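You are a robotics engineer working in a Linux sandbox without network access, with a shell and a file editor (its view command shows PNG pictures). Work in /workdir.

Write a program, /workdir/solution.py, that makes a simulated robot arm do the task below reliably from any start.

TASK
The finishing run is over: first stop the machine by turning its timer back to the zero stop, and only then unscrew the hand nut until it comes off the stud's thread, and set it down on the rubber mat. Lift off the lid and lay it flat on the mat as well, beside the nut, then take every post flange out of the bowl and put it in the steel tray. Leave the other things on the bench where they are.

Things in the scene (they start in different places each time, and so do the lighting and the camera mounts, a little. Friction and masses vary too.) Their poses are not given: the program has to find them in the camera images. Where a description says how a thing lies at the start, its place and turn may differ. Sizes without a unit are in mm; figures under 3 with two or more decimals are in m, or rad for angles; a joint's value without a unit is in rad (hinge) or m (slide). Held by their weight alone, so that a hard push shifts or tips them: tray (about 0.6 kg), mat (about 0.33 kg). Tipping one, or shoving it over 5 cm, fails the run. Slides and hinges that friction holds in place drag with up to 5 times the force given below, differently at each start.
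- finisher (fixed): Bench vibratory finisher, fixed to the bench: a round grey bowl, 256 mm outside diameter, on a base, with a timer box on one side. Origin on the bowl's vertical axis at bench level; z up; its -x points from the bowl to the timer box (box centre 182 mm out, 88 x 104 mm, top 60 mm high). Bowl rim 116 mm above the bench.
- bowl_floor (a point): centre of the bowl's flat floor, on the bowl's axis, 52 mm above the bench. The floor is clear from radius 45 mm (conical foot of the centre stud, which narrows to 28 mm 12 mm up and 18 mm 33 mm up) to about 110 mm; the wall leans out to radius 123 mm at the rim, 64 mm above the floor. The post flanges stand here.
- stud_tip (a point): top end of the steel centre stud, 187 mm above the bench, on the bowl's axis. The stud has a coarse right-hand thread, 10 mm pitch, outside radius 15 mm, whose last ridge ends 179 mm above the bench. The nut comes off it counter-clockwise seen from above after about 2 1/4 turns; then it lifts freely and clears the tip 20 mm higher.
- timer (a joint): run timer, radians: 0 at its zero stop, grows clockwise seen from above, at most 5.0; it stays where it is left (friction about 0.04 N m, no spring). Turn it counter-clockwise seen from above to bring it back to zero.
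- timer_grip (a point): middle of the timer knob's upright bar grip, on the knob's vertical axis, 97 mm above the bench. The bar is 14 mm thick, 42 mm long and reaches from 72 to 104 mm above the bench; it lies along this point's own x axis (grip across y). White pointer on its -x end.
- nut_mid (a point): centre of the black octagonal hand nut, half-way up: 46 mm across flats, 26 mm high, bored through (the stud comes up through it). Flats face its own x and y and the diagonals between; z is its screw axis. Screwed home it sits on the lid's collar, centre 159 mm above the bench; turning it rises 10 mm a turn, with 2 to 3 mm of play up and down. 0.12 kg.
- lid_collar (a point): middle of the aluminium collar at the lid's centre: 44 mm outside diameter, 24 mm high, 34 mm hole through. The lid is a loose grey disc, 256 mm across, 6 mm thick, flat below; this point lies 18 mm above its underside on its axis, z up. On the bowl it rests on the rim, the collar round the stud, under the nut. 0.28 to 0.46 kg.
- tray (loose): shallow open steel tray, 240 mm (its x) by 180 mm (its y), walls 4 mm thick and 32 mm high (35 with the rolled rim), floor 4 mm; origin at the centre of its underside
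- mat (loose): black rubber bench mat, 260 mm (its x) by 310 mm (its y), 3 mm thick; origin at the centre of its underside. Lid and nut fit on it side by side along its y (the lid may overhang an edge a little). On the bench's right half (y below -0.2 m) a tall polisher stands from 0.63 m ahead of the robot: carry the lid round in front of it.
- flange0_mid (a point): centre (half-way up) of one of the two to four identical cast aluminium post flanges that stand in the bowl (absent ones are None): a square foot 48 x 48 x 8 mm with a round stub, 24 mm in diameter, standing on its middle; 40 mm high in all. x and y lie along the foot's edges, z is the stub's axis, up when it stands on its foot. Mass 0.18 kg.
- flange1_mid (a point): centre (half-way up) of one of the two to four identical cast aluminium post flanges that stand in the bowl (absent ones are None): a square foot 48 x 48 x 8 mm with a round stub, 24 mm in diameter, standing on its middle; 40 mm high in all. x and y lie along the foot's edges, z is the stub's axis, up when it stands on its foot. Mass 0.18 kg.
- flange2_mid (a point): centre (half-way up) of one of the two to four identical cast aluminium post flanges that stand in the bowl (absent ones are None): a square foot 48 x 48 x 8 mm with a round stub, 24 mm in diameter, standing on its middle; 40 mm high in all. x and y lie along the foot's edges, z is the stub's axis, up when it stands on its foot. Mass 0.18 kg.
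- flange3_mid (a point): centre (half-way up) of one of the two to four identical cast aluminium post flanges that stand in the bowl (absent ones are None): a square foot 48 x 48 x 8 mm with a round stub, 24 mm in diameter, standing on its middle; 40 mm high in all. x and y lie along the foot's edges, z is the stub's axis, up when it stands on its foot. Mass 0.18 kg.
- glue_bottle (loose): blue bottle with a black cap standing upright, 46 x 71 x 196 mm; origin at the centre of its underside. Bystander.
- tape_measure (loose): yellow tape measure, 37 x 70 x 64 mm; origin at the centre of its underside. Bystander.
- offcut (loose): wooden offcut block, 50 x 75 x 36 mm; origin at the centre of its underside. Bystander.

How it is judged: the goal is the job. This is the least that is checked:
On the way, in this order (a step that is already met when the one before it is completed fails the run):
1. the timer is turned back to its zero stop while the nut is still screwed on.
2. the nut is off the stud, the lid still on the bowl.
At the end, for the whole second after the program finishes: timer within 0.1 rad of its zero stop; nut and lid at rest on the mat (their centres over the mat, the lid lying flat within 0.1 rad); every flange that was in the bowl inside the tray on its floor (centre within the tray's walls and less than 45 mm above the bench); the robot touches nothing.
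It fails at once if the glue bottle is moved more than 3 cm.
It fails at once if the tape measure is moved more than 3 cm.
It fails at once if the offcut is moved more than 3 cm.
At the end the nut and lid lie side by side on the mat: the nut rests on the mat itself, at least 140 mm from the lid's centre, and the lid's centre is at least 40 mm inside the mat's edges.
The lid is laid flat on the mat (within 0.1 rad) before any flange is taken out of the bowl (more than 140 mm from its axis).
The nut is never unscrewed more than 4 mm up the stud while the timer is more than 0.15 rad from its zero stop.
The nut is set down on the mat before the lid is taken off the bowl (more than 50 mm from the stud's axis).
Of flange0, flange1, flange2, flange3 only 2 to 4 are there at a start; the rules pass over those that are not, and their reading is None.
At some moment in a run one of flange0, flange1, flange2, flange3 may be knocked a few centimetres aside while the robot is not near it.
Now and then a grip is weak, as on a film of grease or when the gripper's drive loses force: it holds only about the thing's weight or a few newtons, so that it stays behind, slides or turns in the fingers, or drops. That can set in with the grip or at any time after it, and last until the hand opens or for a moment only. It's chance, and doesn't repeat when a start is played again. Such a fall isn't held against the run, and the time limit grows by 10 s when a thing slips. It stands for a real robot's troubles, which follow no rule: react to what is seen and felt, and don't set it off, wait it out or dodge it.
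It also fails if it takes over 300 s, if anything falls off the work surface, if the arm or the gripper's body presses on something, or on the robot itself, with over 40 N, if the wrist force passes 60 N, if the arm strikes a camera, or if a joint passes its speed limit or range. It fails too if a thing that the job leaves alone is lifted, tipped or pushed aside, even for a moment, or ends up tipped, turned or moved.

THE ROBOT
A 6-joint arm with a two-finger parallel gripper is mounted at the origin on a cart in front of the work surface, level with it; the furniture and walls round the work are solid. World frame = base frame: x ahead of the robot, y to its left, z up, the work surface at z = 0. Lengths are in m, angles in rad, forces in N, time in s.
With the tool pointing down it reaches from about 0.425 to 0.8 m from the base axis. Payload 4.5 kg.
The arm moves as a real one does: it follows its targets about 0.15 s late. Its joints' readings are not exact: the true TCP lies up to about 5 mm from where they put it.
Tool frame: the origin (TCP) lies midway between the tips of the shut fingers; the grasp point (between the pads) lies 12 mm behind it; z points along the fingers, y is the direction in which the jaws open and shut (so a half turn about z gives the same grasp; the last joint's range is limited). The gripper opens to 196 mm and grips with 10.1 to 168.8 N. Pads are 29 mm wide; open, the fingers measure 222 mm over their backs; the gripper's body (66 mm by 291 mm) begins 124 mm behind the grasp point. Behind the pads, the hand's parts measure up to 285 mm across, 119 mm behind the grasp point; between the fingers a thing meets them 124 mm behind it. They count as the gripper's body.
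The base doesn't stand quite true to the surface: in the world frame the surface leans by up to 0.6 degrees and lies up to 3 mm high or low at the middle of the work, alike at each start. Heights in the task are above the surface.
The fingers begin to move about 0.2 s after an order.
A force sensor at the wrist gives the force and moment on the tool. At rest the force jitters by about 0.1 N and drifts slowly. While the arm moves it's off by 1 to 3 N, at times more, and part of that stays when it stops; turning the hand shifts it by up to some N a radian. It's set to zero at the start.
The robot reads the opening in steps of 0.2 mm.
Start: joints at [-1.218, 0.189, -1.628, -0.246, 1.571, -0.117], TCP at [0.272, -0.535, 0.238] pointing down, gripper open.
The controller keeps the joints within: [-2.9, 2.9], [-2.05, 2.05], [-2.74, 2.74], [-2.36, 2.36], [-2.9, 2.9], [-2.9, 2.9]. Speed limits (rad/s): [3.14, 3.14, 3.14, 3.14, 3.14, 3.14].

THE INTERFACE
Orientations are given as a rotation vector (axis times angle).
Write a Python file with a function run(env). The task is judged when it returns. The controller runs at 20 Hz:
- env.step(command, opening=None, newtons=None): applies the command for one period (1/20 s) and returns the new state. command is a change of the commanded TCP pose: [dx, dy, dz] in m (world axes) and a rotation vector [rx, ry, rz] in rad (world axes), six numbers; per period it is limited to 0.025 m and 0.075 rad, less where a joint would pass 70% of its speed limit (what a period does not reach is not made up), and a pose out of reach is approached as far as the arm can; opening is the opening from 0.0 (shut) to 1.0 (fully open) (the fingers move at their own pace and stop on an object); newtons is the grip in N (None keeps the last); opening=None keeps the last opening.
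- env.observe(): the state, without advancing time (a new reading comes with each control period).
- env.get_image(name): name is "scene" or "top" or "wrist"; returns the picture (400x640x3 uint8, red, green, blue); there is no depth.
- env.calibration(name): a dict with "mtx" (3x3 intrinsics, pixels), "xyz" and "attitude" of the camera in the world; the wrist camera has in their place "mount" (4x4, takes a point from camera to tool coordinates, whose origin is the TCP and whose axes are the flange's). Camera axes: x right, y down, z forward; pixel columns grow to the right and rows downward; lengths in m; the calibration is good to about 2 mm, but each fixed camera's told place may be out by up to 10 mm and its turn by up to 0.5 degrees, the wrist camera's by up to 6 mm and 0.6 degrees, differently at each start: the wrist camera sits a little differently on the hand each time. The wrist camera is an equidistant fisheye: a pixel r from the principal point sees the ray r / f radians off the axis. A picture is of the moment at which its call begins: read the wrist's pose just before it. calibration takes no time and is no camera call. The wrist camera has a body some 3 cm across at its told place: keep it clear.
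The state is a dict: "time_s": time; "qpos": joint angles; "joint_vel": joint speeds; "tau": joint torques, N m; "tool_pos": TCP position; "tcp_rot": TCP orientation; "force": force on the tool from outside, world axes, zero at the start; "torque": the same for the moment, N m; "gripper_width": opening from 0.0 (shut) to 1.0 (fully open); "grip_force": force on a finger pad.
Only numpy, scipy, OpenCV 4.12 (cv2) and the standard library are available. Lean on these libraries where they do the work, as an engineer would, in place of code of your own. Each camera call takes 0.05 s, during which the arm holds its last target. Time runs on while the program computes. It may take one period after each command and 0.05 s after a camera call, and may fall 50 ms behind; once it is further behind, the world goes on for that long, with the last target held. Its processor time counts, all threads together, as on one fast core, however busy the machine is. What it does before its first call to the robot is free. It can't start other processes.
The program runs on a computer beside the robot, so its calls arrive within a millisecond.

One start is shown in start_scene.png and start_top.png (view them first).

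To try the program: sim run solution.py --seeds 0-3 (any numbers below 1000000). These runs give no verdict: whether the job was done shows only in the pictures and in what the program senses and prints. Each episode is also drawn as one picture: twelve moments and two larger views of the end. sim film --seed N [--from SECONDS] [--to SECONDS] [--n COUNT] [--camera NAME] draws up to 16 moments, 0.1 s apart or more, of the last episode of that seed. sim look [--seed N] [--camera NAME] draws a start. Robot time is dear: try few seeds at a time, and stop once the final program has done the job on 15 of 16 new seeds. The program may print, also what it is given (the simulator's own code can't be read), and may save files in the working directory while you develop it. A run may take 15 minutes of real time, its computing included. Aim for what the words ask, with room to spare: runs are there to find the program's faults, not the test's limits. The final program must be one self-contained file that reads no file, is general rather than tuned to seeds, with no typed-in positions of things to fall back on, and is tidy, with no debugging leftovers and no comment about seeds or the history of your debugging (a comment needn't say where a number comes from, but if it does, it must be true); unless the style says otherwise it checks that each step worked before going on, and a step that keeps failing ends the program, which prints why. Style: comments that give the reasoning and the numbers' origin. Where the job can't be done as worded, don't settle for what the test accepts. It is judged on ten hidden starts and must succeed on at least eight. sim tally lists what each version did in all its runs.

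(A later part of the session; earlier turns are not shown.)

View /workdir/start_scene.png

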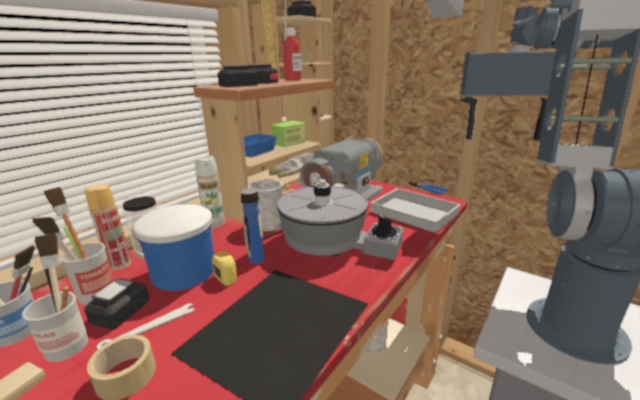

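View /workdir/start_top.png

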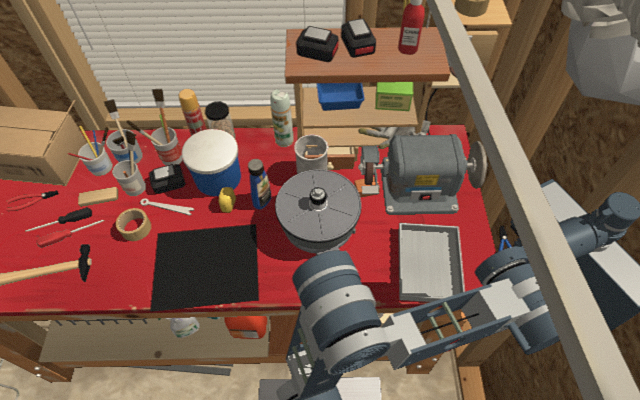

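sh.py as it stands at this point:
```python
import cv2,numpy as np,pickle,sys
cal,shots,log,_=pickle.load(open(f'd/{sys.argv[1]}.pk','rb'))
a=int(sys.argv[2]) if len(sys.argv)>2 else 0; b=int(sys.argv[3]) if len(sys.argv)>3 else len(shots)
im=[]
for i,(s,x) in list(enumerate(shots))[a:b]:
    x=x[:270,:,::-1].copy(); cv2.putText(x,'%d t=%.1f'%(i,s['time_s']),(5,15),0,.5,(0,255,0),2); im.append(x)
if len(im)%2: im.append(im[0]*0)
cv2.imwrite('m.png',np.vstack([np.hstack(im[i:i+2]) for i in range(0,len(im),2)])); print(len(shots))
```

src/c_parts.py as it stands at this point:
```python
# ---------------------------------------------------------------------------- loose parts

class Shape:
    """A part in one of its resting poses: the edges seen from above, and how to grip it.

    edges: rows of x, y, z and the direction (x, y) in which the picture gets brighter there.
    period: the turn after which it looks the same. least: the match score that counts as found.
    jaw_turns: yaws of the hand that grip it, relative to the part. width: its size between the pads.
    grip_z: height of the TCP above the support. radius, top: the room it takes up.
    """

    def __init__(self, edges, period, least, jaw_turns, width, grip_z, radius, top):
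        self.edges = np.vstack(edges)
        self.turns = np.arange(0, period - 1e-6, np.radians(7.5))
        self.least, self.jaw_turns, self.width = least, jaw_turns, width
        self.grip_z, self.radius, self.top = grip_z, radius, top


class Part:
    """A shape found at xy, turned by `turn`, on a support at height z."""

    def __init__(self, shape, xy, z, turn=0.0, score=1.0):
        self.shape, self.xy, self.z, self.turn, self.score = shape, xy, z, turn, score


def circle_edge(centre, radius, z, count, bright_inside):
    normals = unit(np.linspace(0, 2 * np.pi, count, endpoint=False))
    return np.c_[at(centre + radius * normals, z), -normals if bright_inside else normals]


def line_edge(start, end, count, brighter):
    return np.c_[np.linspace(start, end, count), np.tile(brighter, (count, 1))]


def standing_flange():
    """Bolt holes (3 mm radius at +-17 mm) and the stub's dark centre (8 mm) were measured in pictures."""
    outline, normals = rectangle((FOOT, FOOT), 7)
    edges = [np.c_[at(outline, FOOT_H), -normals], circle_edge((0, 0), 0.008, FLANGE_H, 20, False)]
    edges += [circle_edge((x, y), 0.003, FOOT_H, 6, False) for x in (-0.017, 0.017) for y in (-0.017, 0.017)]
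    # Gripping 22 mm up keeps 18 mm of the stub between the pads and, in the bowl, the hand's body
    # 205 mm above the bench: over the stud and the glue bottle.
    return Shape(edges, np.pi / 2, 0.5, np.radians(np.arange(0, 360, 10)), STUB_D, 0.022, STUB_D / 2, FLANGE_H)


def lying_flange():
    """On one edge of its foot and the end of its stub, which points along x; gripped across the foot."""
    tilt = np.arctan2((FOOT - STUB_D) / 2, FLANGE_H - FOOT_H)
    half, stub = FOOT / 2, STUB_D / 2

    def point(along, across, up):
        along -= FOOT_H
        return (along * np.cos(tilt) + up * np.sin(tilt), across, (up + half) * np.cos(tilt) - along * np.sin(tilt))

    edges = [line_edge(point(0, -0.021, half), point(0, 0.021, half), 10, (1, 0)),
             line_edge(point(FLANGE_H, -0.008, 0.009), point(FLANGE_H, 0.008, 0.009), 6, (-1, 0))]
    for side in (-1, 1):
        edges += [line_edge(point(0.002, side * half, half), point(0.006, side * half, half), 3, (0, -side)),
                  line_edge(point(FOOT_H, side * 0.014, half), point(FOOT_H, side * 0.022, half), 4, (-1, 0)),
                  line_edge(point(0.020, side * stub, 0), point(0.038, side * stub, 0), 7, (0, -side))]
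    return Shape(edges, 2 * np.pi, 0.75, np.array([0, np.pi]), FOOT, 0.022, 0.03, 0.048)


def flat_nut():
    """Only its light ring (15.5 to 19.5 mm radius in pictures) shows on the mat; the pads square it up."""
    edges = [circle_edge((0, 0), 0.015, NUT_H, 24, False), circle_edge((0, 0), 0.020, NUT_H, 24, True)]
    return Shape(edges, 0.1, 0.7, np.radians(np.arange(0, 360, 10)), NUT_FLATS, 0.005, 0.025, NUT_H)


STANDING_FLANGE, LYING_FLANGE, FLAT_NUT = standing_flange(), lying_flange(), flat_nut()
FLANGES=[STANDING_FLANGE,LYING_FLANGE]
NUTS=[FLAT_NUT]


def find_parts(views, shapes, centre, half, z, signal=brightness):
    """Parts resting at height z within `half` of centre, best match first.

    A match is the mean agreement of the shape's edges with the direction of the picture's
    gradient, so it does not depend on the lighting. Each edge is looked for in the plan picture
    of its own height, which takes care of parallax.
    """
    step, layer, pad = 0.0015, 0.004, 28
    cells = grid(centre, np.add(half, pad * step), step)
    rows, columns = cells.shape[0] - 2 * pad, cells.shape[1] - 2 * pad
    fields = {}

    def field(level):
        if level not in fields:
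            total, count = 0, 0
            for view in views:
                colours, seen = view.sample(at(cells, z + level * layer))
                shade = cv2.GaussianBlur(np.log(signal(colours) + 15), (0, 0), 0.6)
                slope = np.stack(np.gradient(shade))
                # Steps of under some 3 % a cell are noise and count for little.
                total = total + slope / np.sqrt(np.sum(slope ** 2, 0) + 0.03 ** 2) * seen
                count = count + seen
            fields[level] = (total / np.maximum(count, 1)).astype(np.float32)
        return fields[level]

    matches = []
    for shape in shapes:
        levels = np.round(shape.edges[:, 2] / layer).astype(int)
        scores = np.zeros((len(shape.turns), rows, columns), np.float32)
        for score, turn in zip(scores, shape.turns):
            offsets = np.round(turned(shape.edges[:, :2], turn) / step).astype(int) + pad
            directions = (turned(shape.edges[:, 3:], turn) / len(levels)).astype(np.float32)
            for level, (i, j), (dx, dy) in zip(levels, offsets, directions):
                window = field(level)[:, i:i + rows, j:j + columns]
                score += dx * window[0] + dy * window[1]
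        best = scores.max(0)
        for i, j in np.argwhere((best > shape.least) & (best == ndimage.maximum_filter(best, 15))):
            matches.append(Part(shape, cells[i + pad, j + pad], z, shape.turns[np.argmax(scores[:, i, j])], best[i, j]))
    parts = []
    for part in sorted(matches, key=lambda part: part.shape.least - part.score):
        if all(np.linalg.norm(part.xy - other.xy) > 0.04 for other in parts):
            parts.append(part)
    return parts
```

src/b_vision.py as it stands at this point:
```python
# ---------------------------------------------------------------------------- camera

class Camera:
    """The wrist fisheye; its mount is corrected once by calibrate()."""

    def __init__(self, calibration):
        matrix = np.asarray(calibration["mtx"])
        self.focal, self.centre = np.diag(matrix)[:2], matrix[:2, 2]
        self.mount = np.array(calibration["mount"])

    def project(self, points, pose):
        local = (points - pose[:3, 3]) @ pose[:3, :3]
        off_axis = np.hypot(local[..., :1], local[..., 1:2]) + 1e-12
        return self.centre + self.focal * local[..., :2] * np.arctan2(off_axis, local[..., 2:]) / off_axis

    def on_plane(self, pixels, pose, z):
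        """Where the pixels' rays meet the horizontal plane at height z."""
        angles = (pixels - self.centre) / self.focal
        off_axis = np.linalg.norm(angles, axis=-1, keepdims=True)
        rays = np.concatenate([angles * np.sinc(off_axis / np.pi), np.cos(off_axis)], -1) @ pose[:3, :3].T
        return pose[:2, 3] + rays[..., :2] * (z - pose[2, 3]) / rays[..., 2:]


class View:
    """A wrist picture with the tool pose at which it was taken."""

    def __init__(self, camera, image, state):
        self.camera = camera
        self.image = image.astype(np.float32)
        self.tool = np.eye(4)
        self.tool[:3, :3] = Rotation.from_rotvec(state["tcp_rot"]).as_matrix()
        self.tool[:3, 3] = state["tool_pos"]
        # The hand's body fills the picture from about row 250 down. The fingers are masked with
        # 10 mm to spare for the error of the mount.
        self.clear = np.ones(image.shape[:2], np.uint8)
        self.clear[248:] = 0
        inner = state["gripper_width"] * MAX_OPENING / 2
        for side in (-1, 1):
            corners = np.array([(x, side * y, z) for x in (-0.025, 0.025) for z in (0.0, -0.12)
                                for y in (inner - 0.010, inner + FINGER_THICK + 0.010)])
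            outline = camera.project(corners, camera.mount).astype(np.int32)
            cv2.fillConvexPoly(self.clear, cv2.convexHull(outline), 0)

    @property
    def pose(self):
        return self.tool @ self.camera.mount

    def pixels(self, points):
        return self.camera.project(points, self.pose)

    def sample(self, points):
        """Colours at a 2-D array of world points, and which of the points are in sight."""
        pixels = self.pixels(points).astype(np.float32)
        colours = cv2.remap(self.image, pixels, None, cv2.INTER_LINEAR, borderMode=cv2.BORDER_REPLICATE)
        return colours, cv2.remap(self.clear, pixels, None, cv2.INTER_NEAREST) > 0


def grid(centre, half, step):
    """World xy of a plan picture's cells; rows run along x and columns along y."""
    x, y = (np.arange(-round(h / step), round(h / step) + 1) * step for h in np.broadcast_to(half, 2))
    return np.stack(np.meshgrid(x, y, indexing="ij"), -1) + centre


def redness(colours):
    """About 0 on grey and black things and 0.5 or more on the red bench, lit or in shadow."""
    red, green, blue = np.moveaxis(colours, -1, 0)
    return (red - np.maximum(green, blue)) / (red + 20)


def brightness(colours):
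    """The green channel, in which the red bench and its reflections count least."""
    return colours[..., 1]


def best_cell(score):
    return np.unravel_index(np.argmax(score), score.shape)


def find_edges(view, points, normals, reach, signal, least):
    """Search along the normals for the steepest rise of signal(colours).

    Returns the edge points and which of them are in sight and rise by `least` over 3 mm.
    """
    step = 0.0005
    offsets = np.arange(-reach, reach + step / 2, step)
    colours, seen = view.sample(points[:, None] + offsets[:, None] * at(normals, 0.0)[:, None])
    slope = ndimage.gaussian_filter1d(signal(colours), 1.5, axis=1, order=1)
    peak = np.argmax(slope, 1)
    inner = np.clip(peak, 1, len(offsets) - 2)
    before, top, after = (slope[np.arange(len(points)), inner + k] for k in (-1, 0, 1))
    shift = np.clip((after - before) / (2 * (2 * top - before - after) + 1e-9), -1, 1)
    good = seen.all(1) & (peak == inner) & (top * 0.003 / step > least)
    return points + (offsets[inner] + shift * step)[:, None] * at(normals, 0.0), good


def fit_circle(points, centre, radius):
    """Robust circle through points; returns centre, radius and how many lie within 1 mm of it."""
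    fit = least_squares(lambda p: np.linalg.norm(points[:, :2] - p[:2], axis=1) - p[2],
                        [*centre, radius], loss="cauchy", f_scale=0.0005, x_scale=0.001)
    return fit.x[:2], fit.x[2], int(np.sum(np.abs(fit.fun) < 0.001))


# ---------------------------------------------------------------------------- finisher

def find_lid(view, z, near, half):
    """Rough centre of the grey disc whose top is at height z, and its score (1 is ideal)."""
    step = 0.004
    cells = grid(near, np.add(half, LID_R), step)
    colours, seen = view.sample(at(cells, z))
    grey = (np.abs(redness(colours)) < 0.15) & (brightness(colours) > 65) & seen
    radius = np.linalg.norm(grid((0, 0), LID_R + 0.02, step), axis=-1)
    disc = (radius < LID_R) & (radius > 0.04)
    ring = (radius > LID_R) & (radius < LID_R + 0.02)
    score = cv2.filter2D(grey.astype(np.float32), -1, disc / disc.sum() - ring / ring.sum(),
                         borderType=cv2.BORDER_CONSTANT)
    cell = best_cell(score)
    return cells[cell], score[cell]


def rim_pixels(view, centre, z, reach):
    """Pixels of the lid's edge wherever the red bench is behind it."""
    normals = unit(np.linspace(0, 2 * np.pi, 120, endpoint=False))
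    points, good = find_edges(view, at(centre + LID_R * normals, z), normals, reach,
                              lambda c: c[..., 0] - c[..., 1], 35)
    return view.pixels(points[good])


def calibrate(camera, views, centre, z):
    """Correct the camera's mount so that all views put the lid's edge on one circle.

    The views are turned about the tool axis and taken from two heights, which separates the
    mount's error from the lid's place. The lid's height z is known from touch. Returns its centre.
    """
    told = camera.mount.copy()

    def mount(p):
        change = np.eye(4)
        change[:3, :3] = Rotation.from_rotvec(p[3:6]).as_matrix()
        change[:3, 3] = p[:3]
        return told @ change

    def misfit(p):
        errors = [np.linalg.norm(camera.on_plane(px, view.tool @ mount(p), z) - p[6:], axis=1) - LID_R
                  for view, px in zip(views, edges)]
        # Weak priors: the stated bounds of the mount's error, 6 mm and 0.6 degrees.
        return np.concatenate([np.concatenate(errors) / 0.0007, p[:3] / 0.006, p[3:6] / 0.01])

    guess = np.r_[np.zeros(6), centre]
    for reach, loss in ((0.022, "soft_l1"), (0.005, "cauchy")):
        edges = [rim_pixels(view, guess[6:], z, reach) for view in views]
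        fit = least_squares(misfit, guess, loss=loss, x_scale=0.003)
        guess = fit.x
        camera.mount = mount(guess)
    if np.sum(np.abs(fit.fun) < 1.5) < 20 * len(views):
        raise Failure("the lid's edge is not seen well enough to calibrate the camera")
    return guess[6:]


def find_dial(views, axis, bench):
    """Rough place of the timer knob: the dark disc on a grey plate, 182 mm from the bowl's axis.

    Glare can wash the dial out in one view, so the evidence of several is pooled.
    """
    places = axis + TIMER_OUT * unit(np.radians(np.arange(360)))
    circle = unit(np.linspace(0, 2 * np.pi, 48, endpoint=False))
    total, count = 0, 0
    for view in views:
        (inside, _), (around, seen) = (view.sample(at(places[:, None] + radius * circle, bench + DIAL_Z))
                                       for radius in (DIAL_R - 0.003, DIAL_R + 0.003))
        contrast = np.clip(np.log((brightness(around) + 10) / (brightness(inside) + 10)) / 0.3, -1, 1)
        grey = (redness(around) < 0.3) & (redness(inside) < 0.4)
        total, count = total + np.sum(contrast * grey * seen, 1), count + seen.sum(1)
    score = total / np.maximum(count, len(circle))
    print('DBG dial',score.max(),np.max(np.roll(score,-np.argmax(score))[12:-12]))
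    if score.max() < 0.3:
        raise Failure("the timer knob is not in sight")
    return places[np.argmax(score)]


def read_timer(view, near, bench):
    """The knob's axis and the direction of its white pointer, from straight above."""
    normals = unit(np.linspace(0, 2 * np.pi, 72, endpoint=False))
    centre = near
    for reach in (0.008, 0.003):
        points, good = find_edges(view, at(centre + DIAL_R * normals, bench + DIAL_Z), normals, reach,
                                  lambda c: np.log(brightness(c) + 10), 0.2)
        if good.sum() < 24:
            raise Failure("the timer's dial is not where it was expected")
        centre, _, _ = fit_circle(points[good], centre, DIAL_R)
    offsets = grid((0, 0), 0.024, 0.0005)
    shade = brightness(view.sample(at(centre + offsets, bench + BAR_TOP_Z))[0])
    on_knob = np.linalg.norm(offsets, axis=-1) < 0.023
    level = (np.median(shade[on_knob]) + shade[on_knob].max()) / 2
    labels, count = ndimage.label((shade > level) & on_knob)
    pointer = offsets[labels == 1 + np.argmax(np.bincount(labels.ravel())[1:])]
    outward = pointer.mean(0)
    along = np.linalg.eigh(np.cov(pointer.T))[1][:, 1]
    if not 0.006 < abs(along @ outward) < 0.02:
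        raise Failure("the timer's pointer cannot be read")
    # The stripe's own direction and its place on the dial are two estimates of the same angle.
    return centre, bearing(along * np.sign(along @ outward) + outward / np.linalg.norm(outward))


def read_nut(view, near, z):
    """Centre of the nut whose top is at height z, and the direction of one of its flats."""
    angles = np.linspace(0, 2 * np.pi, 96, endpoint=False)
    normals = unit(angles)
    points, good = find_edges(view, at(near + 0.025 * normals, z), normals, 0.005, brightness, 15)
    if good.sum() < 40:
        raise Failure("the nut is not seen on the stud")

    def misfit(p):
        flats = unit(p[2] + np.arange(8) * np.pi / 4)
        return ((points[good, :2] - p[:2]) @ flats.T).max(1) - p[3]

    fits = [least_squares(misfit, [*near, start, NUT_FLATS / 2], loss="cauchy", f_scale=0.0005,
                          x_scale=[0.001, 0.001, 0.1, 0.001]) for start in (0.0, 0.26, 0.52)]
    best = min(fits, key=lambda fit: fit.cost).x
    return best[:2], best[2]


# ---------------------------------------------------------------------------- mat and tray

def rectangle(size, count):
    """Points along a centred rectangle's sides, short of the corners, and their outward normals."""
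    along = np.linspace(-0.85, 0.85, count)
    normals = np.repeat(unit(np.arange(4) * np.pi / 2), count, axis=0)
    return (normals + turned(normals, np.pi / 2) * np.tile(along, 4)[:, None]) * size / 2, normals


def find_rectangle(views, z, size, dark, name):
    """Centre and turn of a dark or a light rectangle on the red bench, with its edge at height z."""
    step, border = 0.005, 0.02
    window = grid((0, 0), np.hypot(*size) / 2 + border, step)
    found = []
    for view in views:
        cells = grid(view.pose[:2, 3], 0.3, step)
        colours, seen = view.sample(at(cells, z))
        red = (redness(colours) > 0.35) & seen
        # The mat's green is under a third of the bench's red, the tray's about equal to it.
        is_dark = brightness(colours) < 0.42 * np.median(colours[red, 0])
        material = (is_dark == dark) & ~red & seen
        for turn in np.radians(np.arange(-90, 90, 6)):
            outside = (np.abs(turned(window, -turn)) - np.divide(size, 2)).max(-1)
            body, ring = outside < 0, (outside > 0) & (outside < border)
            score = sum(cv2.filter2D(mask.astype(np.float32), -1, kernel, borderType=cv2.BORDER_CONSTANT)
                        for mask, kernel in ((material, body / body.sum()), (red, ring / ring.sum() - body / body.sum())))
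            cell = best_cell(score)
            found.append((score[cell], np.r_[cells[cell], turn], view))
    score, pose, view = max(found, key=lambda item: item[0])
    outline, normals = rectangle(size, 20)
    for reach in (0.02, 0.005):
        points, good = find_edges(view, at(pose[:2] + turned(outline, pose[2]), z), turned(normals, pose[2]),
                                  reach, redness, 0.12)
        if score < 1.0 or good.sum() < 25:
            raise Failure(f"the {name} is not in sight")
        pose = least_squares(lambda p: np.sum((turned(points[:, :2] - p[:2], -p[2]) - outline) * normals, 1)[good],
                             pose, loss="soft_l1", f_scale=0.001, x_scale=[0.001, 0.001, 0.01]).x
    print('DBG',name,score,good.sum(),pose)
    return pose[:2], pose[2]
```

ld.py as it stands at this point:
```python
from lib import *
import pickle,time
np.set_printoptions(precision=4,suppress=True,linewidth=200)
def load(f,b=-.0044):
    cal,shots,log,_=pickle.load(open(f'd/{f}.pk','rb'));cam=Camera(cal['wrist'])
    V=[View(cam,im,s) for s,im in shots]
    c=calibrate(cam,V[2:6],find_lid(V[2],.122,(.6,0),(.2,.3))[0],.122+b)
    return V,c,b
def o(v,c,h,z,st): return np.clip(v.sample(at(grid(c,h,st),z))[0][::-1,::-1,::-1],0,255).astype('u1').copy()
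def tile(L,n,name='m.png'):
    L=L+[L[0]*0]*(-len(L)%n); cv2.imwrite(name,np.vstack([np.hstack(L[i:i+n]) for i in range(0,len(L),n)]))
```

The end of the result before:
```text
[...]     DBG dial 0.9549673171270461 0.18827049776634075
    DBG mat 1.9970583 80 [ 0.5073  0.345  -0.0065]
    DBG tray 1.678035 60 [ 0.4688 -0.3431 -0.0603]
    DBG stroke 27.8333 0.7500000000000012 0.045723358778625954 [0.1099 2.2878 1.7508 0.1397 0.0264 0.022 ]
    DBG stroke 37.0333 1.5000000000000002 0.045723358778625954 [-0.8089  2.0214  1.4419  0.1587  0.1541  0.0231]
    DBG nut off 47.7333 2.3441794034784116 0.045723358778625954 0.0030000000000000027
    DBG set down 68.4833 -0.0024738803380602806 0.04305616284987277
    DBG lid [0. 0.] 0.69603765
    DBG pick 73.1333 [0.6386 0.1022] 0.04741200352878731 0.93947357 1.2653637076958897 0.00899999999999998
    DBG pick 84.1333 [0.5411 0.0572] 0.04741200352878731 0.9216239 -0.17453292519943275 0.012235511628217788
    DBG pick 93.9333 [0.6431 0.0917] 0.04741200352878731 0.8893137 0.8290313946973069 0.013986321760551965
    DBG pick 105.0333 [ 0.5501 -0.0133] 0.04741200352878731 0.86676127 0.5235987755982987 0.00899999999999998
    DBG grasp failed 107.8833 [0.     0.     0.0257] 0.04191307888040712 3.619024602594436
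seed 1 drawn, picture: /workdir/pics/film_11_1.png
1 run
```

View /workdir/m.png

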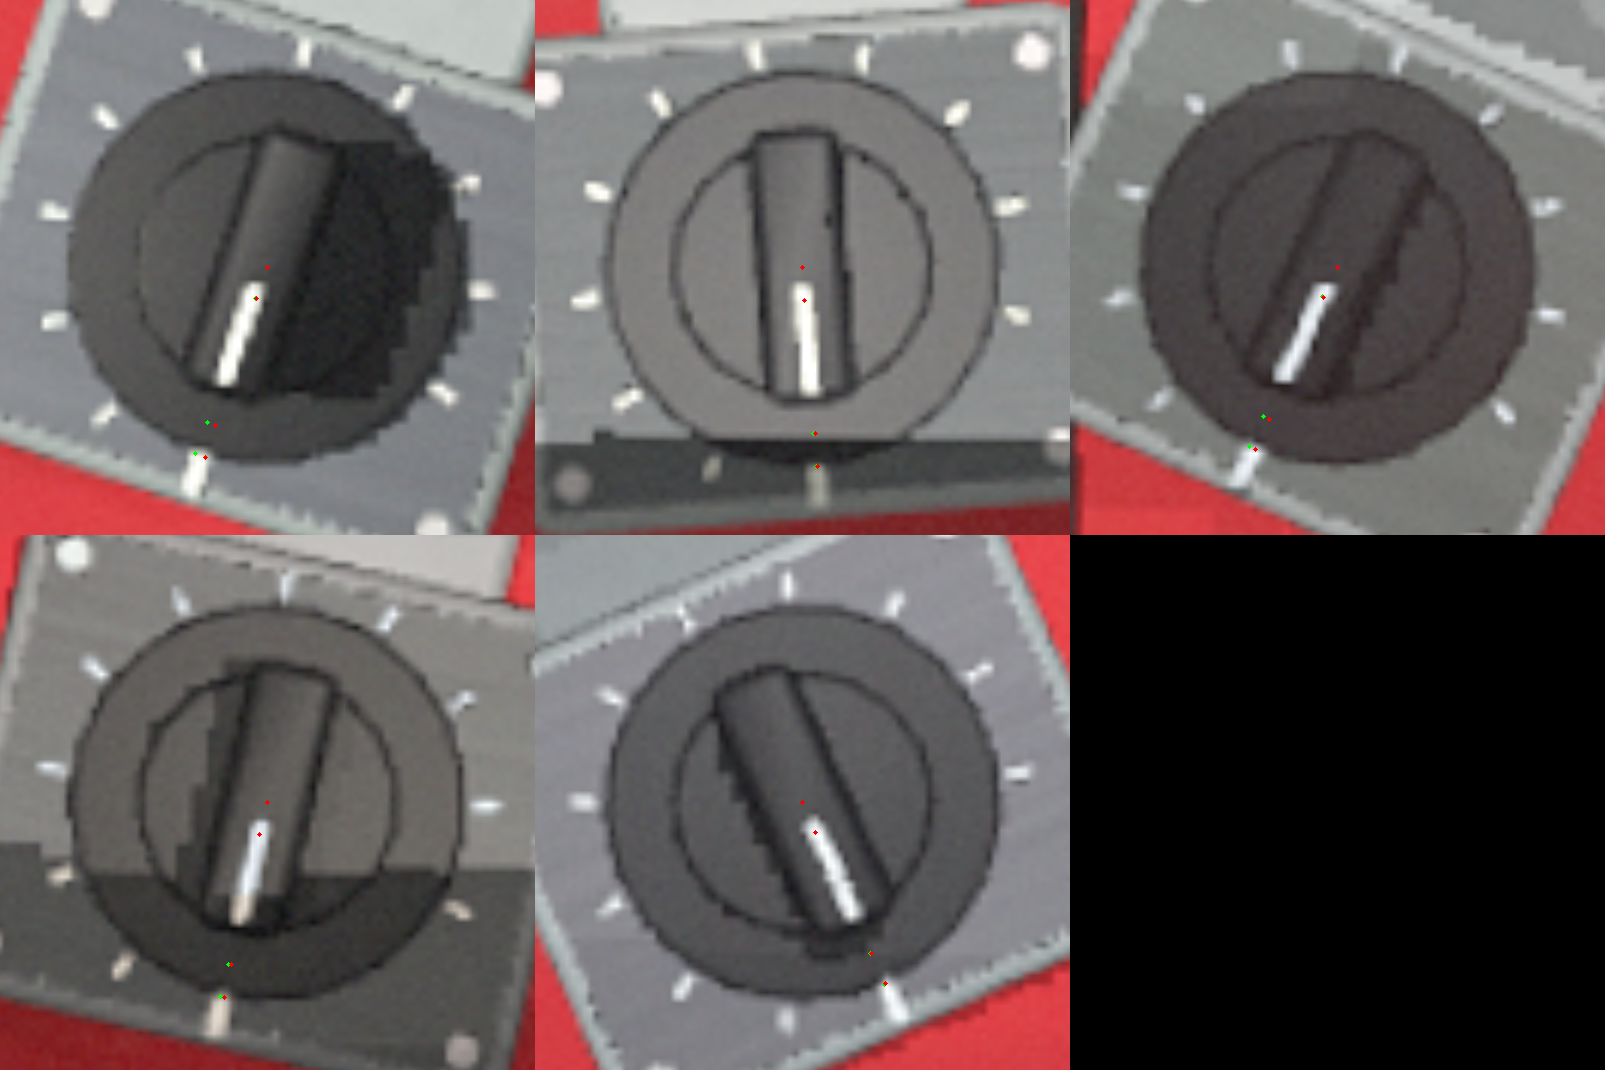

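```bash
cd /workdir; cp d/r177048.pk d/top1.pk; python3 sh.py top1 7
```

View /workdir/m.png

```text
19
```

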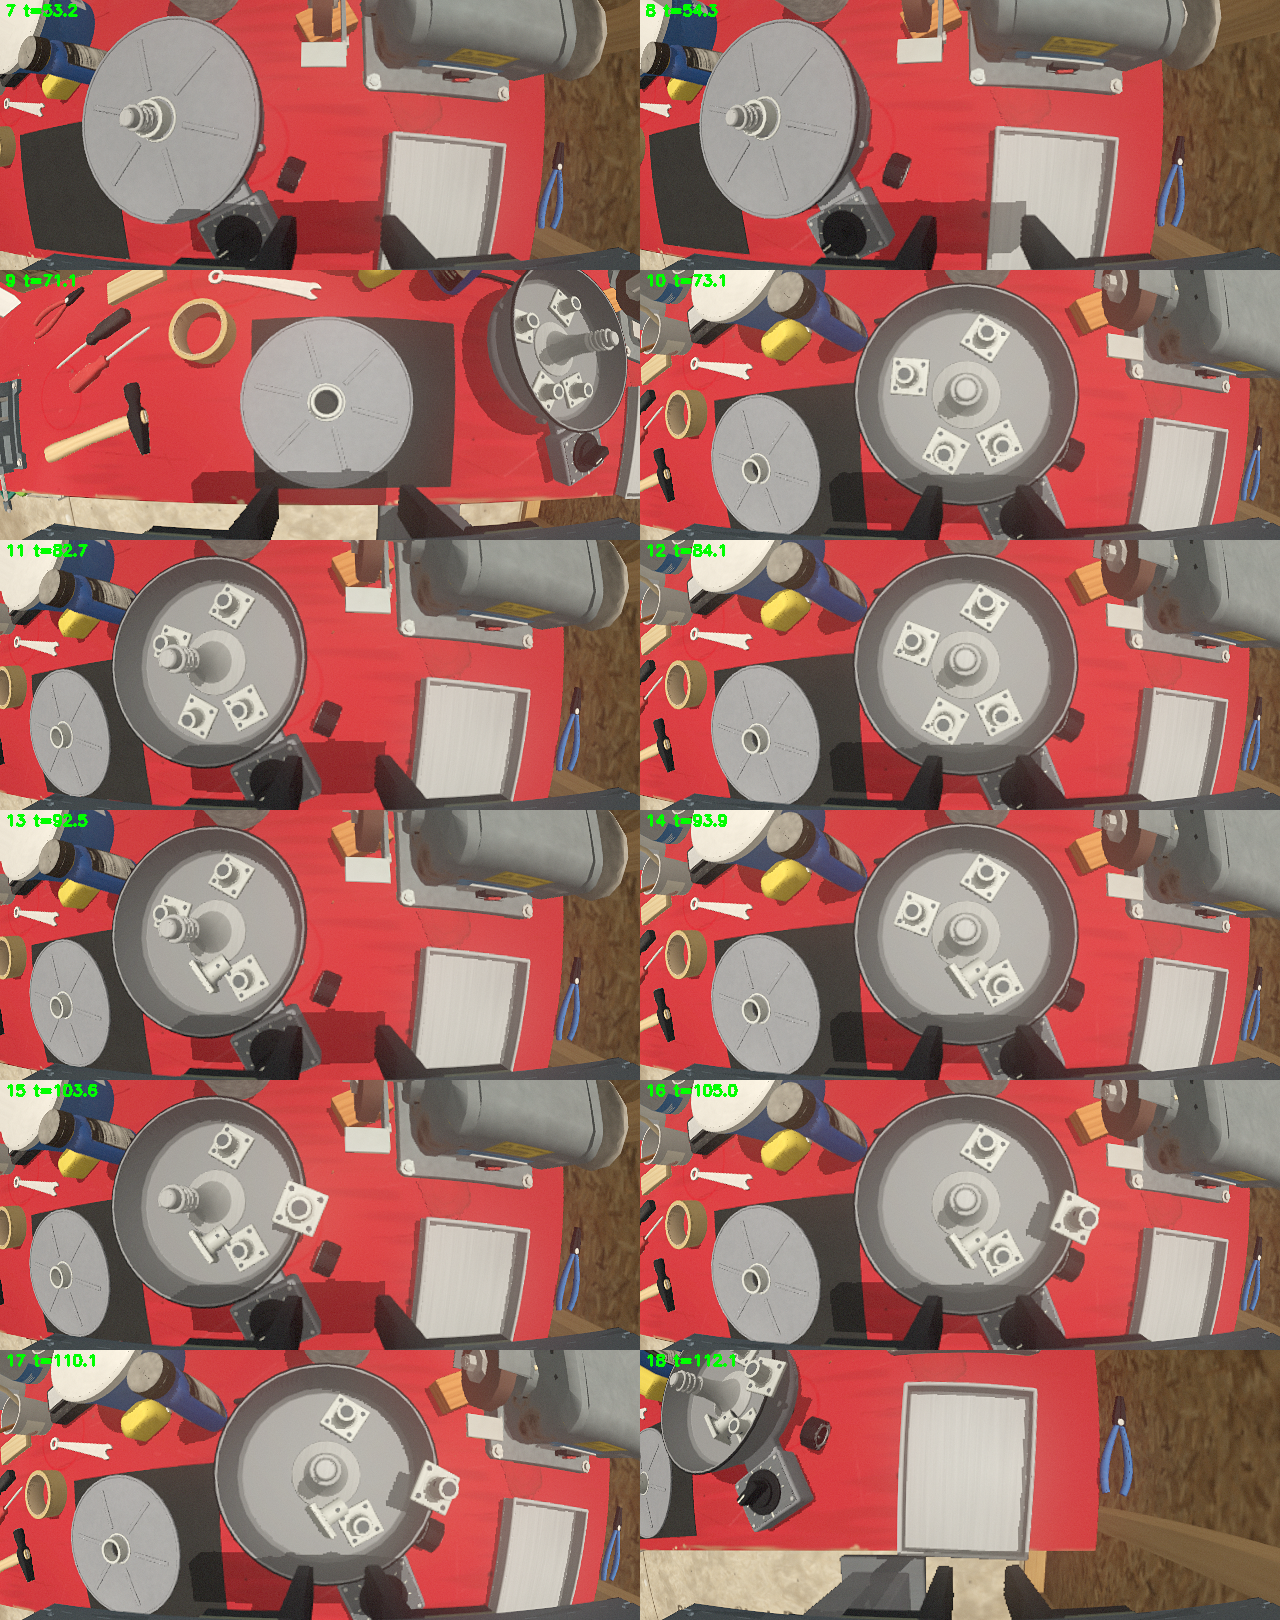

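```bash
cd /workdir; cat > t6.py <<'E'
from ld import *
V,c,b=load('top1')
L=[o(V[i],(.565,.02),.06,b+.08,.0003) for i in (13,14,17)]+[o(V[i],(.525,-.125),.06,b+.035,.0003) for i in (7,8,11)]
for i in (13,14,17):
    im=V[i].sample(at(grid(c,.12,.0006),b+.07))[0][::-1,::-1]; im=cv2.GaussianBlur(im,(0,0),2)
    L.append(cv2.cvtColor(np.clip(100+1500*np.log(im[...,1]/im[...,2]),0,255).astype('u1'),8))
tile(L,3)
E
python3 t6.py
```

View /workdir/m.png

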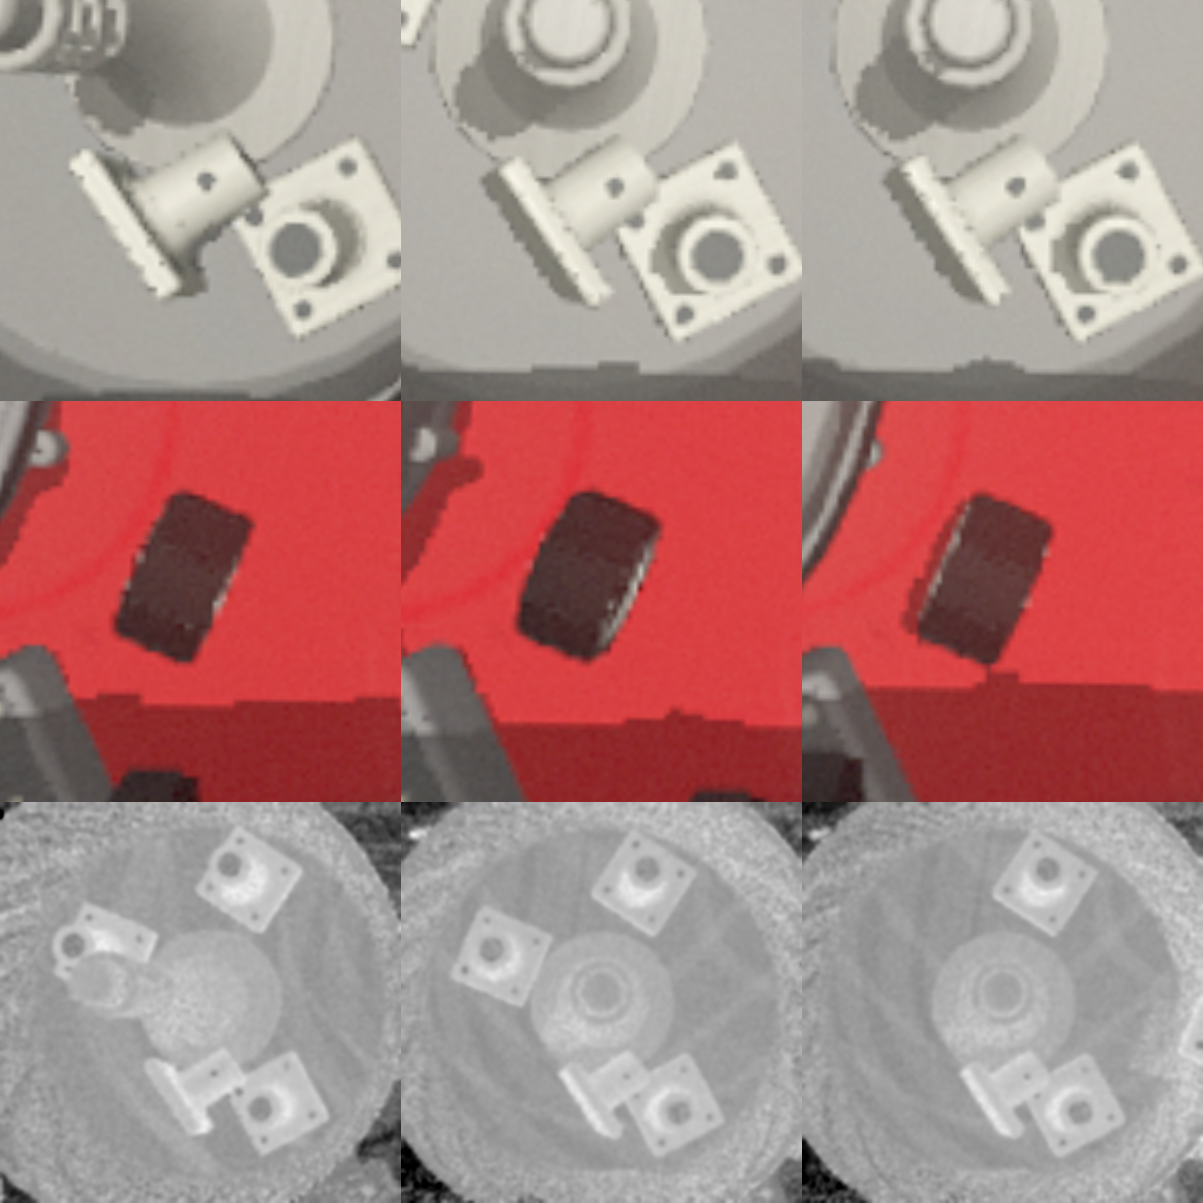

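```bash
cd /workdir; python3 - <<'E'
s=open('src/c_parts.py').read()
a=s.index('def lying_flange');b=s.index('def flat_nut')
s=s[:a]+'''def lying_flange(tilt):
    """On one edge of its foot, the stub pointing along x and `tilt` downwards; gripped across the foot."""
    half, stub = FOOT / 2, STUB_D / 2

    def point(along, across, up):
        along -= FOOT_H
        return (along * np.cos(tilt) + up * np.sin(tilt), across, (up + half) * np.cos(tilt) - along * np.sin(tilt))

    # The foot's upper edge and the stub face the light: from above they make a bright T.
    edges = [line_edge(point(0, -0.021, half), point(0, 0.021, half), 10, (1, 0)),
             line_edge(point(FLANGE_H, -0.008, 0.009), point(FLANGE_H, 0.008, 0.009), 6, (-1, 0))]
    for side in (-1, 1):
        edges += [line_edge(point(0.002, side * half, half), point(0.006, side * half, half), 4, (0, -side)),
                  line_edge(point(FOOT_H, side * 0.013, half), point(FOOT_H, side * 0.022, half), 6, (-1, 0)),
                  line_edge(point(0.020, side * 0.010, 0.007), point(0.036, side * 0.010, 0.007), 6, (0, -side))]
    return Shape(edges, 2 * np.pi, 0.62, np.array([0, np.pi]), FOOT, 0.022, 0.026, FOOT)


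def lying_nut():
    """On one of its flats, the bore along x: a dark rectangle, gripped across the upright flats."""
    outline, normals = rectangle((NUT_H, NUT_FLATS), 10)
    return Shape([np.c_[at(outline, 0.033), normals]], np.pi, 0.75, np.array([0, np.pi]), NUT_FLATS, 0.010, 0.025, NUT_FLATS)


'''+s[b:]
a=s.index('STANDING_FLANGE, LYING');b=s.index('def find_parts')
s=s[:a]+'''# A toppled flange rests on its stub's end, or more nearly level if the stub has caught on something.
FLANGES = [standing_flange(), lying_flange(np.arctan2((FOOT - STUB_D) / 2, FLANGE_H - FOOT_H)), lying_flange(0.1)]
NUTS = [flat_nut(), lying_nut()]


'''+s[b:]
open('src/c_parts.py','w').write(s)
E
cat src/[abc]_*.py > lib.py; cat > t7.py <<'E'
from ld import *
V,c,b=load('top1')
for S in FLANGES+NUTS: S.least=.3
def show(P): return ' '.join('(%.3f %.3f %d|%.2f)'%(*p.xy,np.degrees(p.turn),p.score) for p in P[:5])
for I in ([12],[13],[14],[17],[13,14],[15,16,17]):
  for k,S in enumerate(FLANGES):
    print(I,k,show(find_parts([V[i] for i in I],[S],c,.105,b+.052)))
for I in ([15],[16],[15,16]):
  for z in (0,.052,.116): print('rim',I,z,show(find_parts([V[i] for i in I],FLANGES[:1],(.6,-.1),.05,b+z)))
for I in ([7],[8],[11],[7,8]):
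  print('nut',I,show(find_parts([V[i] for i in I],NUTS[1:],(.53,-.1),.15,b,lambda c:c[...,0])))
  print('false fl',I,show(find_parts([V[i] for i in I],FLANGES[1:],(.53,-.2),.15,b)))
print('tray',show(find_parts([V[18]],FLANGES[1:],(.47,-.34),.13,b)))
E
python3 t7.py
```

```text
[12] 0 (0.550 -0.013 22|0.89) (0.643 0.092 67|0.87) (0.688 0.005 59|0.87) (0.541 0.057 59|0.86) (0.630 0.042 67|0.34)
[12] 1 (0.693 0.027 307|0.54) (0.702 0.119 45|0.53) (0.678 -0.016 14|0.53) (0.540 -0.028 22|0.52) (0.702 -0.060 315|0.51)
[12] 2 (0.547 -0.025 22|0.59) (0.655 0.095 247|0.55) (0.685 -0.010 149|0.52) (0.564 0.063 239|0.48) (0.696 0.029 292|0.46)
[13] 0 (0.690 0.005 59|0.90) (0.552 -0.012 29|0.87) (0.643 0.093 67|0.67)
[13] 1 (0.558 0.039 299|0.85) (0.633 0.111 247|0.57) (0.676 -0.031 45|0.54) (0.576 -0.015 127|0.53) (0.528 0.129 135|0.52)
[13] 2 (0.561 0.035 299|0.78) (0.538 -0.015 299|0.57) (0.681 -0.027 52|0.51) (0.633 0.107 239|0.49) (0.625 0.050 52|0.48)
[14] 0 (0.643 0.092 67|0.88) (0.688 0.005 59|0.87) (0.550 -0.013 29|0.86) (0.630 0.018 22|0.35)
[14] 1 (0.555 0.038 307|0.75) (0.540 -0.030 22|0.54) (0.693 0.027 307|0.54) (0.678 -0.016 14|0.54) (0.702 0.119 45|0.52)
[14] 2 (0.558 0.032 307|0.70) (0.549 -0.028 29|0.57) (0.655 0.095 247|0.54) (0.699 0.011 149|0.53) (0.672 -0.019 14|0.50)
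[17] 0 (0.688 0.005 59|0.87) (0.550 -0.013 29|0.87) (0.621 0.048 7|0.34)
[17] 1 (0.556 0.038 299|0.73) (0.540 -0.030 22|0.55) (0.693 0.027 307|0.54) (0.678 -0.018 14|0.53) (0.537 0.128 127|0.52)
[17] 2 (0.561 0.033 299|0.71) (0.549 -0.028 29|0.60) (0.685 -0.010 149|0.51) (0.622 0.008 97|0.44) (0.514 0.110 322|0.42)
[13, 14] 0 (0.550 -0.013 29|0.77) (0.690 0.005 59|0.77) (0.643 0.093 67|0.75)
[13, 14] 1 (0.558 0.039 299|0.74) (0.693 0.026 307|0.47) (0.511 -0.045 224|0.46) (0.679 -0.019 14|0.45) (0.535 -0.010 299|0.44)
[13, 14] 2 (0.559 0.033 299|0.70) (0.633 0.104 247|0.47) (0.687 -0.010 22|0.46) (0.537 -0.021 149|0.43) (0.651 0.011 217|0.34)
[15, 16, 17] 0 (0.550 -0.013 29|0.81) (0.688 0.005 59|0.77)
[15, 16, 17] 1 (0.558 0.039 299|0.71) (0.517 -0.052 224|0.50) (0.693 0.027 307|0.49) (0.679 -0.018 14|0.45) (0.547 -0.018 187|0.44)
[15, 16, 17] 2 (0.561 0.033 299|0.70) (0.696 0.021 307|0.45) (0.549 -0.028 29|0.45) (0.670 -0.021 14|0.40) (0.511 -0.046 239|0.36)
rim [15] 0 (0.569 -0.070 52|0.33) (0.633 -0.100 74|0.31)
rim [15] 0.052 (0.601 -0.088 0|0.41) (0.559 -0.081 0|0.34)
rim [15] 0.116 (0.600 -0.092 67|0.91) (0.576 -0.058 45|0.30)
rim [16] 0 (0.604 -0.122 37|0.36)
rim [16] 0.052 (0.597 -0.121 52|0.37) (0.552 -0.111 7|0.34) (0.606 -0.075 82|0.33)
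rim [16] 0.116 (0.599 -0.094 67|0.80)
rim [15, 16] 0 
rim [15, 16] 0.052 
rim [15, 16] 0.116 (0.599 -0.092 67|0.73)
nut [7] (0.531 -0.120 67|0.96) (0.460 0.005 29|0.55) (0.518 -0.067 142|0.44) (0.476 -0.042 172|0.42) (0.563 -0.066 37|0.41)
false fl [7] (0.493 -0.070 59|0.57) (0.583 -0.280 0|0.54) (0.668 -0.256 112|0.53) (0.680 -0.350 187|0.51) (0.667 -0.305 352|0.49)
nut [8] (0.533 -0.120 67|0.91) (0.545 -0.057 59|0.68) (0.601 -0.075 82|0.58) (0.457 -0.028 135|0.58) (0.440 0.012 112|0.53)
false fl [8] (0.487 -0.080 292|0.57) (0.583 -0.283 0|0.54) (0.680 -0.244 157|0.53) (0.520 -0.137 67|0.53) (0.555 -0.067 239|0.52)
nut [11] (0.531 -0.120 67|0.96) (0.555 0.005 127|0.61) (0.611 0.050 90|0.56) (0.491 -0.012 22|0.53) (0.452 0.001 22|0.48)
false fl [11] (0.680 -0.349 180|0.55) (0.583 -0.278 0|0.53) (0.668 -0.256 112|0.51) (0.620 -0.094 90|0.49) (0.542 -0.098 232|0.48)
nut [7, 8] (0.533 -0.120 67|0.93) (0.451 -0.040 90|0.48) (0.440 0.011 112|0.46) (0.545 -0.057 59|0.43) (0.601 -0.072 82|0.41)
false fl [7, 8] (0.487 -0.080 292|0.55) (0.583 -0.280 0|0.54) (0.678 -0.244 157|0.50) (0.678 -0.350 0|0.48) (0.580 -0.344 352|0.47)
tray (0.555 -0.434 82|0.58) (0.351 -0.249 352|0.57) (0.581 -0.285 0|0.57) (0.530 -0.265 82|0.54) (0.429 -0.424 270|0.54)
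```

```bash
cd /workdir; python3 - <<'E'
s=open('src/b_vision.py').read()
a=s.index('    offsets = grid((0, 0), 0.024, 0.0005)');b=s.index('def read_nut')
s=s[:a]+'''    # The pointer is a thin stripe, 3 to 19 mm from the axis, lighter than the bar on both sides of it.
    # Looked for as such, it is found in shadow and in glare. It may pass a little beside the centre.
    angles, beside = (a.ravel() for a in np.meshgrid(np.arange(0, 2 * np.pi, 0.01), np.linspace(-0.0015, 0.0015, 9)))
    stripes = centre + unit(angles)[:, None] * np.linspace(0.004, 0.018, 15)[:, None]
    right, middle, left = (np.log(10 + brightness(view.sample(at(
        stripes + (unit(angles + np.pi / 2) * (beside + side)[:, None])[:, None], bench + BAR_TOP_Z))[0]))
        for side in (-0.003, 0, 0.003))
    ridge = np.mean(middle - np.maximum(left, right), 1)
    if ridge.max() < 0.2:
        raise Failure("the timer's pointer cannot be read")
    return centre, bearing(np.maximum(ridge - 0.8 * ridge.max(), 0) @ unit(angles))


'''+s[b:]
s=s.replace('''    if good.sum() < 40:
        raise Failure("the nut is not seen on the stud")
''','''    rim, lid = (np.median(brightness(view.sample(at(near + radius * normals, z)[None])[0])) for radius in (0.0215, 0.035))
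    print('DBG nut',good.sum(),rim/lid)
    if good.sum() < 40 or rim > 0.8 * lid:
        raise Failure("the nut is not seen on the stud")
''')
s=s.replace('''def find_lid(view, z, near, half):
    """Rough centre of the grey disc whose top is at height z, and its score (1 is ideal)."""
    step = 0.004
    cells = grid(near, np.add(half, LID_R), step)
    colours, seen = view.sample(at(cells, z))''','''def find_finisher(view):
    """Rough place of the bowl's axis: the centre of the grey disc at the height of the lid."""
    step = 0.004
    cells = grid(view.pose[:2, 3], 0.4, step)
    colours, seen = view.sample(at(cells, LID_TOP_Z))''').replace('''    return cells[cell], score[cell]
''','''    if score[cell] < 0.45:
        raise Failure("the finisher's lid is not in sight")
    return cells[cell]
''').replace("(brightness(colours) > 65)","(brightness(colours) > 0.42 * bench_level(colours, seen))")
s=s.replace("0.42 * np.median(colours[red, 0])","0.42 * bench_level(colours, seen)")
s=s.replace('''def best_cell(''','''def bench_level(colours, seen):
    """The bench's red as a measure of the light. The mat's green is under a third of it, the lid's over two thirds."""
    return np.median(colours[(redness(colours) > 0.35) & seen, 0])


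def best_cell(''').replace("        # The mat's green is under a third of the bench's red, the tray's about equal to it.\n","")
open('src/b_vision.py','w').write(s)

s=open('src/c_parts.py').read()
s=s.replace("2 * np.pi, 0.62","2 * np.pi, 0.66")
a=s.index('def standing_flange');b=s.index('def lying_flange')
s=s[:a]+'''def standing_flange(tilt):
    """On its foot, or leaning by `tilt` towards x on one edge of it; gripped by the stub.

    The bolt holes (3 mm radius at +-17 mm) and the stub's dark centre (8 mm) were measured in pictures.
    """
    outline, normals = rectangle((FOOT, FOOT), 7)
    edges = np.vstack([np.c_[at(outline, FOOT_H), -normals], circle_edge((0, 0), 0.008, FLANGE_H, 20, False),
                       *(circle_edge((x, y), 0.003, FOOT_H, 6, False) for x in (-0.017, 0.017) for y in (-0.017, 0.017))])
    # Gripping 22 mm up keeps 18 mm of the stub between the pads and, in the bowl, the hand's body
    # 205 mm above the bench: over the stud and the glue bottle.
    if tilt == 0:
        return Shape([edges], np.pi / 2, 0.5, ANY_TURN, STUB_D, 0.022, STUB_D / 2, FLANGE_H)
    lean = Rotation.from_euler("y", tilt)
    lift = FOOT / 2 * np.sin(tilt)
    grip = lean.apply((0, 0, 0.030))
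    edges[:, :3] = lean.apply(edges[:, :3]) + (-grip[0], 0, lift)
    return Shape([edges], 2 * np.pi, 0.66, ACROSS, STUB_D, lift + grip[2] - 0.007, 0.02, FLANGE_H + lift)


'''+s[b:]
s=s.replace("np.array([0, np.pi])","ACROSS").replace("np.radians(np.arange(0, 360, 10))","ANY_TURN")
s=s.replace("class Shape:",'''ANY_TURN = np.radians(np.arange(0, 360, 10))     # hand yaws for a round part
ACROSS = np.array([0, np.pi])                    # and for one that is gripped along its y only


class Shape:''')
s=s.replace("FLANGES = [standing_flange(), lying_flange(np.arctan2((FOOT - STUB_D) / 2, FLANGE_H - FOOT_H)), lying_flange(0.1)]","""FLANGES = [standing_flange(0), standing_flange(0.25), standing_flange(0.55),
           lying_flange(np.arctan2((FOOT - STUB_D) / 2, FLANGE_H - FOOT_H)), lying_flange(0.1)]""")
s=s.replace("NUTS = [flat_nut(), lying_nut()]","""NUTS = [flat_nut(), lying_nut()]
COLLAR = Shape([circle_edge((0, 0), 0.0165, 0, 24, False), circle_edge((0, 0), COLLAR_D / 2, 0, 24, True)],
               0.1, 0.3, ANY_TURN, COLLAR_D, 0, COLLAR_D / 2, 0)""")
a=s.index('    parts = []\n    for part in sorted')
s=s[:a]+'''    return matches


def distinct(matches):
    """The best of each cluster of matches, best first; two parts' centres are never under 35 mm apart."""
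    parts = []
    for part in sorted(matches, key=lambda part: -part.score):
        if all(np.linalg.norm(part.xy - other.xy) > 0.035 for other in parts):
            parts.append(part)
    return parts


def find_loose_lid(views, near, bench):
    """The top of the lid's collar and the lid's slope (downhill vector, rad), or None if it is not seen.

    The collar's light ring is looked for at every height; the lid's edge then confirms one of the
    rings and gives the slope.
    """
    spokes = at(unit(np.linspace(0, 2 * np.pi, 60, endpoint=False)), 0.0)

    def agreement(tops, slopes, radius, depth, gap):
        """How much lighter it is just inside a circle of the lid than just outside, for many poses."""
        turns = Rotation.from_rotvec(np.c_[-slopes[:, 1], slopes[:, 0], np.zeros(len(slopes))]).as_matrix()
        total = 0
        for view in views:
            (inner, _), (outer, seen) = (view.sample(tops + (r * spokes - depth * UP) @ turns.transpose(0, 2, 1))
                                         for r in (radius - gap, radius + gap))
            total = total + np.mean(np.tanh(np.log((brightness(inner) + 15) / (brightness(outer) + 15)) / 0.3) * seen, 1)
        return total / len(views)

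    def misfit(pose, gap):
        top, slope = pose[:3] * 0.1, pose[None, 3:]
        ring = agreement(top, slope, COLLAR_D / 2, 0, 0.002) - agreement(top, slope, 0.017, 0, 0.002)
        return -(agreement(top, slope, LID_R, COLLAR_H, gap) + ring / 4)[0]

    rings = [ring for z in np.arange(0.027, 0.21, 0.01) for ring in find_parts(views, [COLLAR], near, 0.16, bench + z)]
    slopes = grid((0, 0), 0.8, 0.08).reshape(-1, 2)
    fits = []
    for ring in distinct(rings)[:4]:
        top = at(ring.xy, ring.z)
        pose = np.r_[top / 0.1, slopes[np.argmax(agreement(top, slopes, LID_R, COLLAR_H, 0.008))]]
        for gap in (0.006, 0.002):
            fit = minimize(misfit, pose, (gap,), "Nelder-Mead",
                           options={"initial_simplex": pose + np.eye(6, 5) * 12 * gap, "xatol": 0.003, "fatol": 0.003})
            pose = fit.x
        fits.append((fit.fun, pose))
    print('DBG lid fits',fits)
    cost, pose = min(fits, key=lambda item: item[0], default=(0, None))
    return (pose[:3] * 0.1, pose[3:]) if cost < -0.7 else None


'''
s=s.replace('"""Parts resting at height z within `half` of centre, best match first.','"""Matches of the shapes, resting at height z within `half` of centre.')
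open('src/c_parts.py','w').write(s)
E
cat src/[abc]_*.py > lib.py; sed -i 's/find_lid(V\[2\],.122,(.6,0),(.2,.3))\[0\]/find_finisher(V[2])/' ld.py; cat > t8.py <<'E'
from ld import *
for f,I in (('r478168',(6,7,8)),('r960601',(6,7)),('r952817',(6,7)),('r652242',(6,7,8)),('r721186',(6,7,8))):
    V,c,b=load(f)
    for i in I:
        t=time.process_time();k,a=read_timer(V[i],V[i].pose[:2,3],b); print(f,i,'%.3f'%wrap(bearing(k-c)-a),time.process_time()-t)
    read_nut(V[I[-1]+1],c,b+.172)
V,c,b=load('top1')
t=time.process_time();print(find_loose_lid([V[9],V[10]],(.5,.39),b),time.process_time()-t)
print(find_loose_lid([V[10],V[12],V[11]],c,b))
def show(P): return ' '.join('(%d %.3f %.3f %d|%.2f)'%(FLANGES.index(p.shape),*p.xy,np.degrees(p.turn),p.score) for p in P)
for i in range(10,18): t=time.process_time();print(show(distinct(find_parts([V[i]],FLANGES,c,.105,b+.052))),time.process_time()-t)
E
python3 t8.py
```

```text
r478168 6 -2.473 0.028239110999999983
r478168 7 0.026 0.02673527000000009
r478168 8 0.026 0.026934161000000012
DBG nut 96 0.356124
r960601 6 1.912 0.018672046999999914
r960601 7 -0.005 0.01868052699999989
DBG nut 96 0.4812733
r952817 6 1.898 0.018352756999999942
r952817 7 0.025 0.017034036000000086
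DBG nut 96 0.401554
Traceback (most recent call last):
  File "/workdir/t8.py", line 5, in <module>
    t=time.process_time();k,a=read_timer(V[i],V[i].pose[:2,3],b); print(f,i,'%.3f'%wrap(bearing(k-c)-a),time.process_time()-t)
                              ~~~~~~~~~~^^^^^^^^^^^^^^^^^^^^^^^^
  File "/workdir/lib.py", line 260, in read_timer
    raise Failure("the timer's dial is not where it was expected")
lib.Failure: the timer's dial is not where it was expected
```

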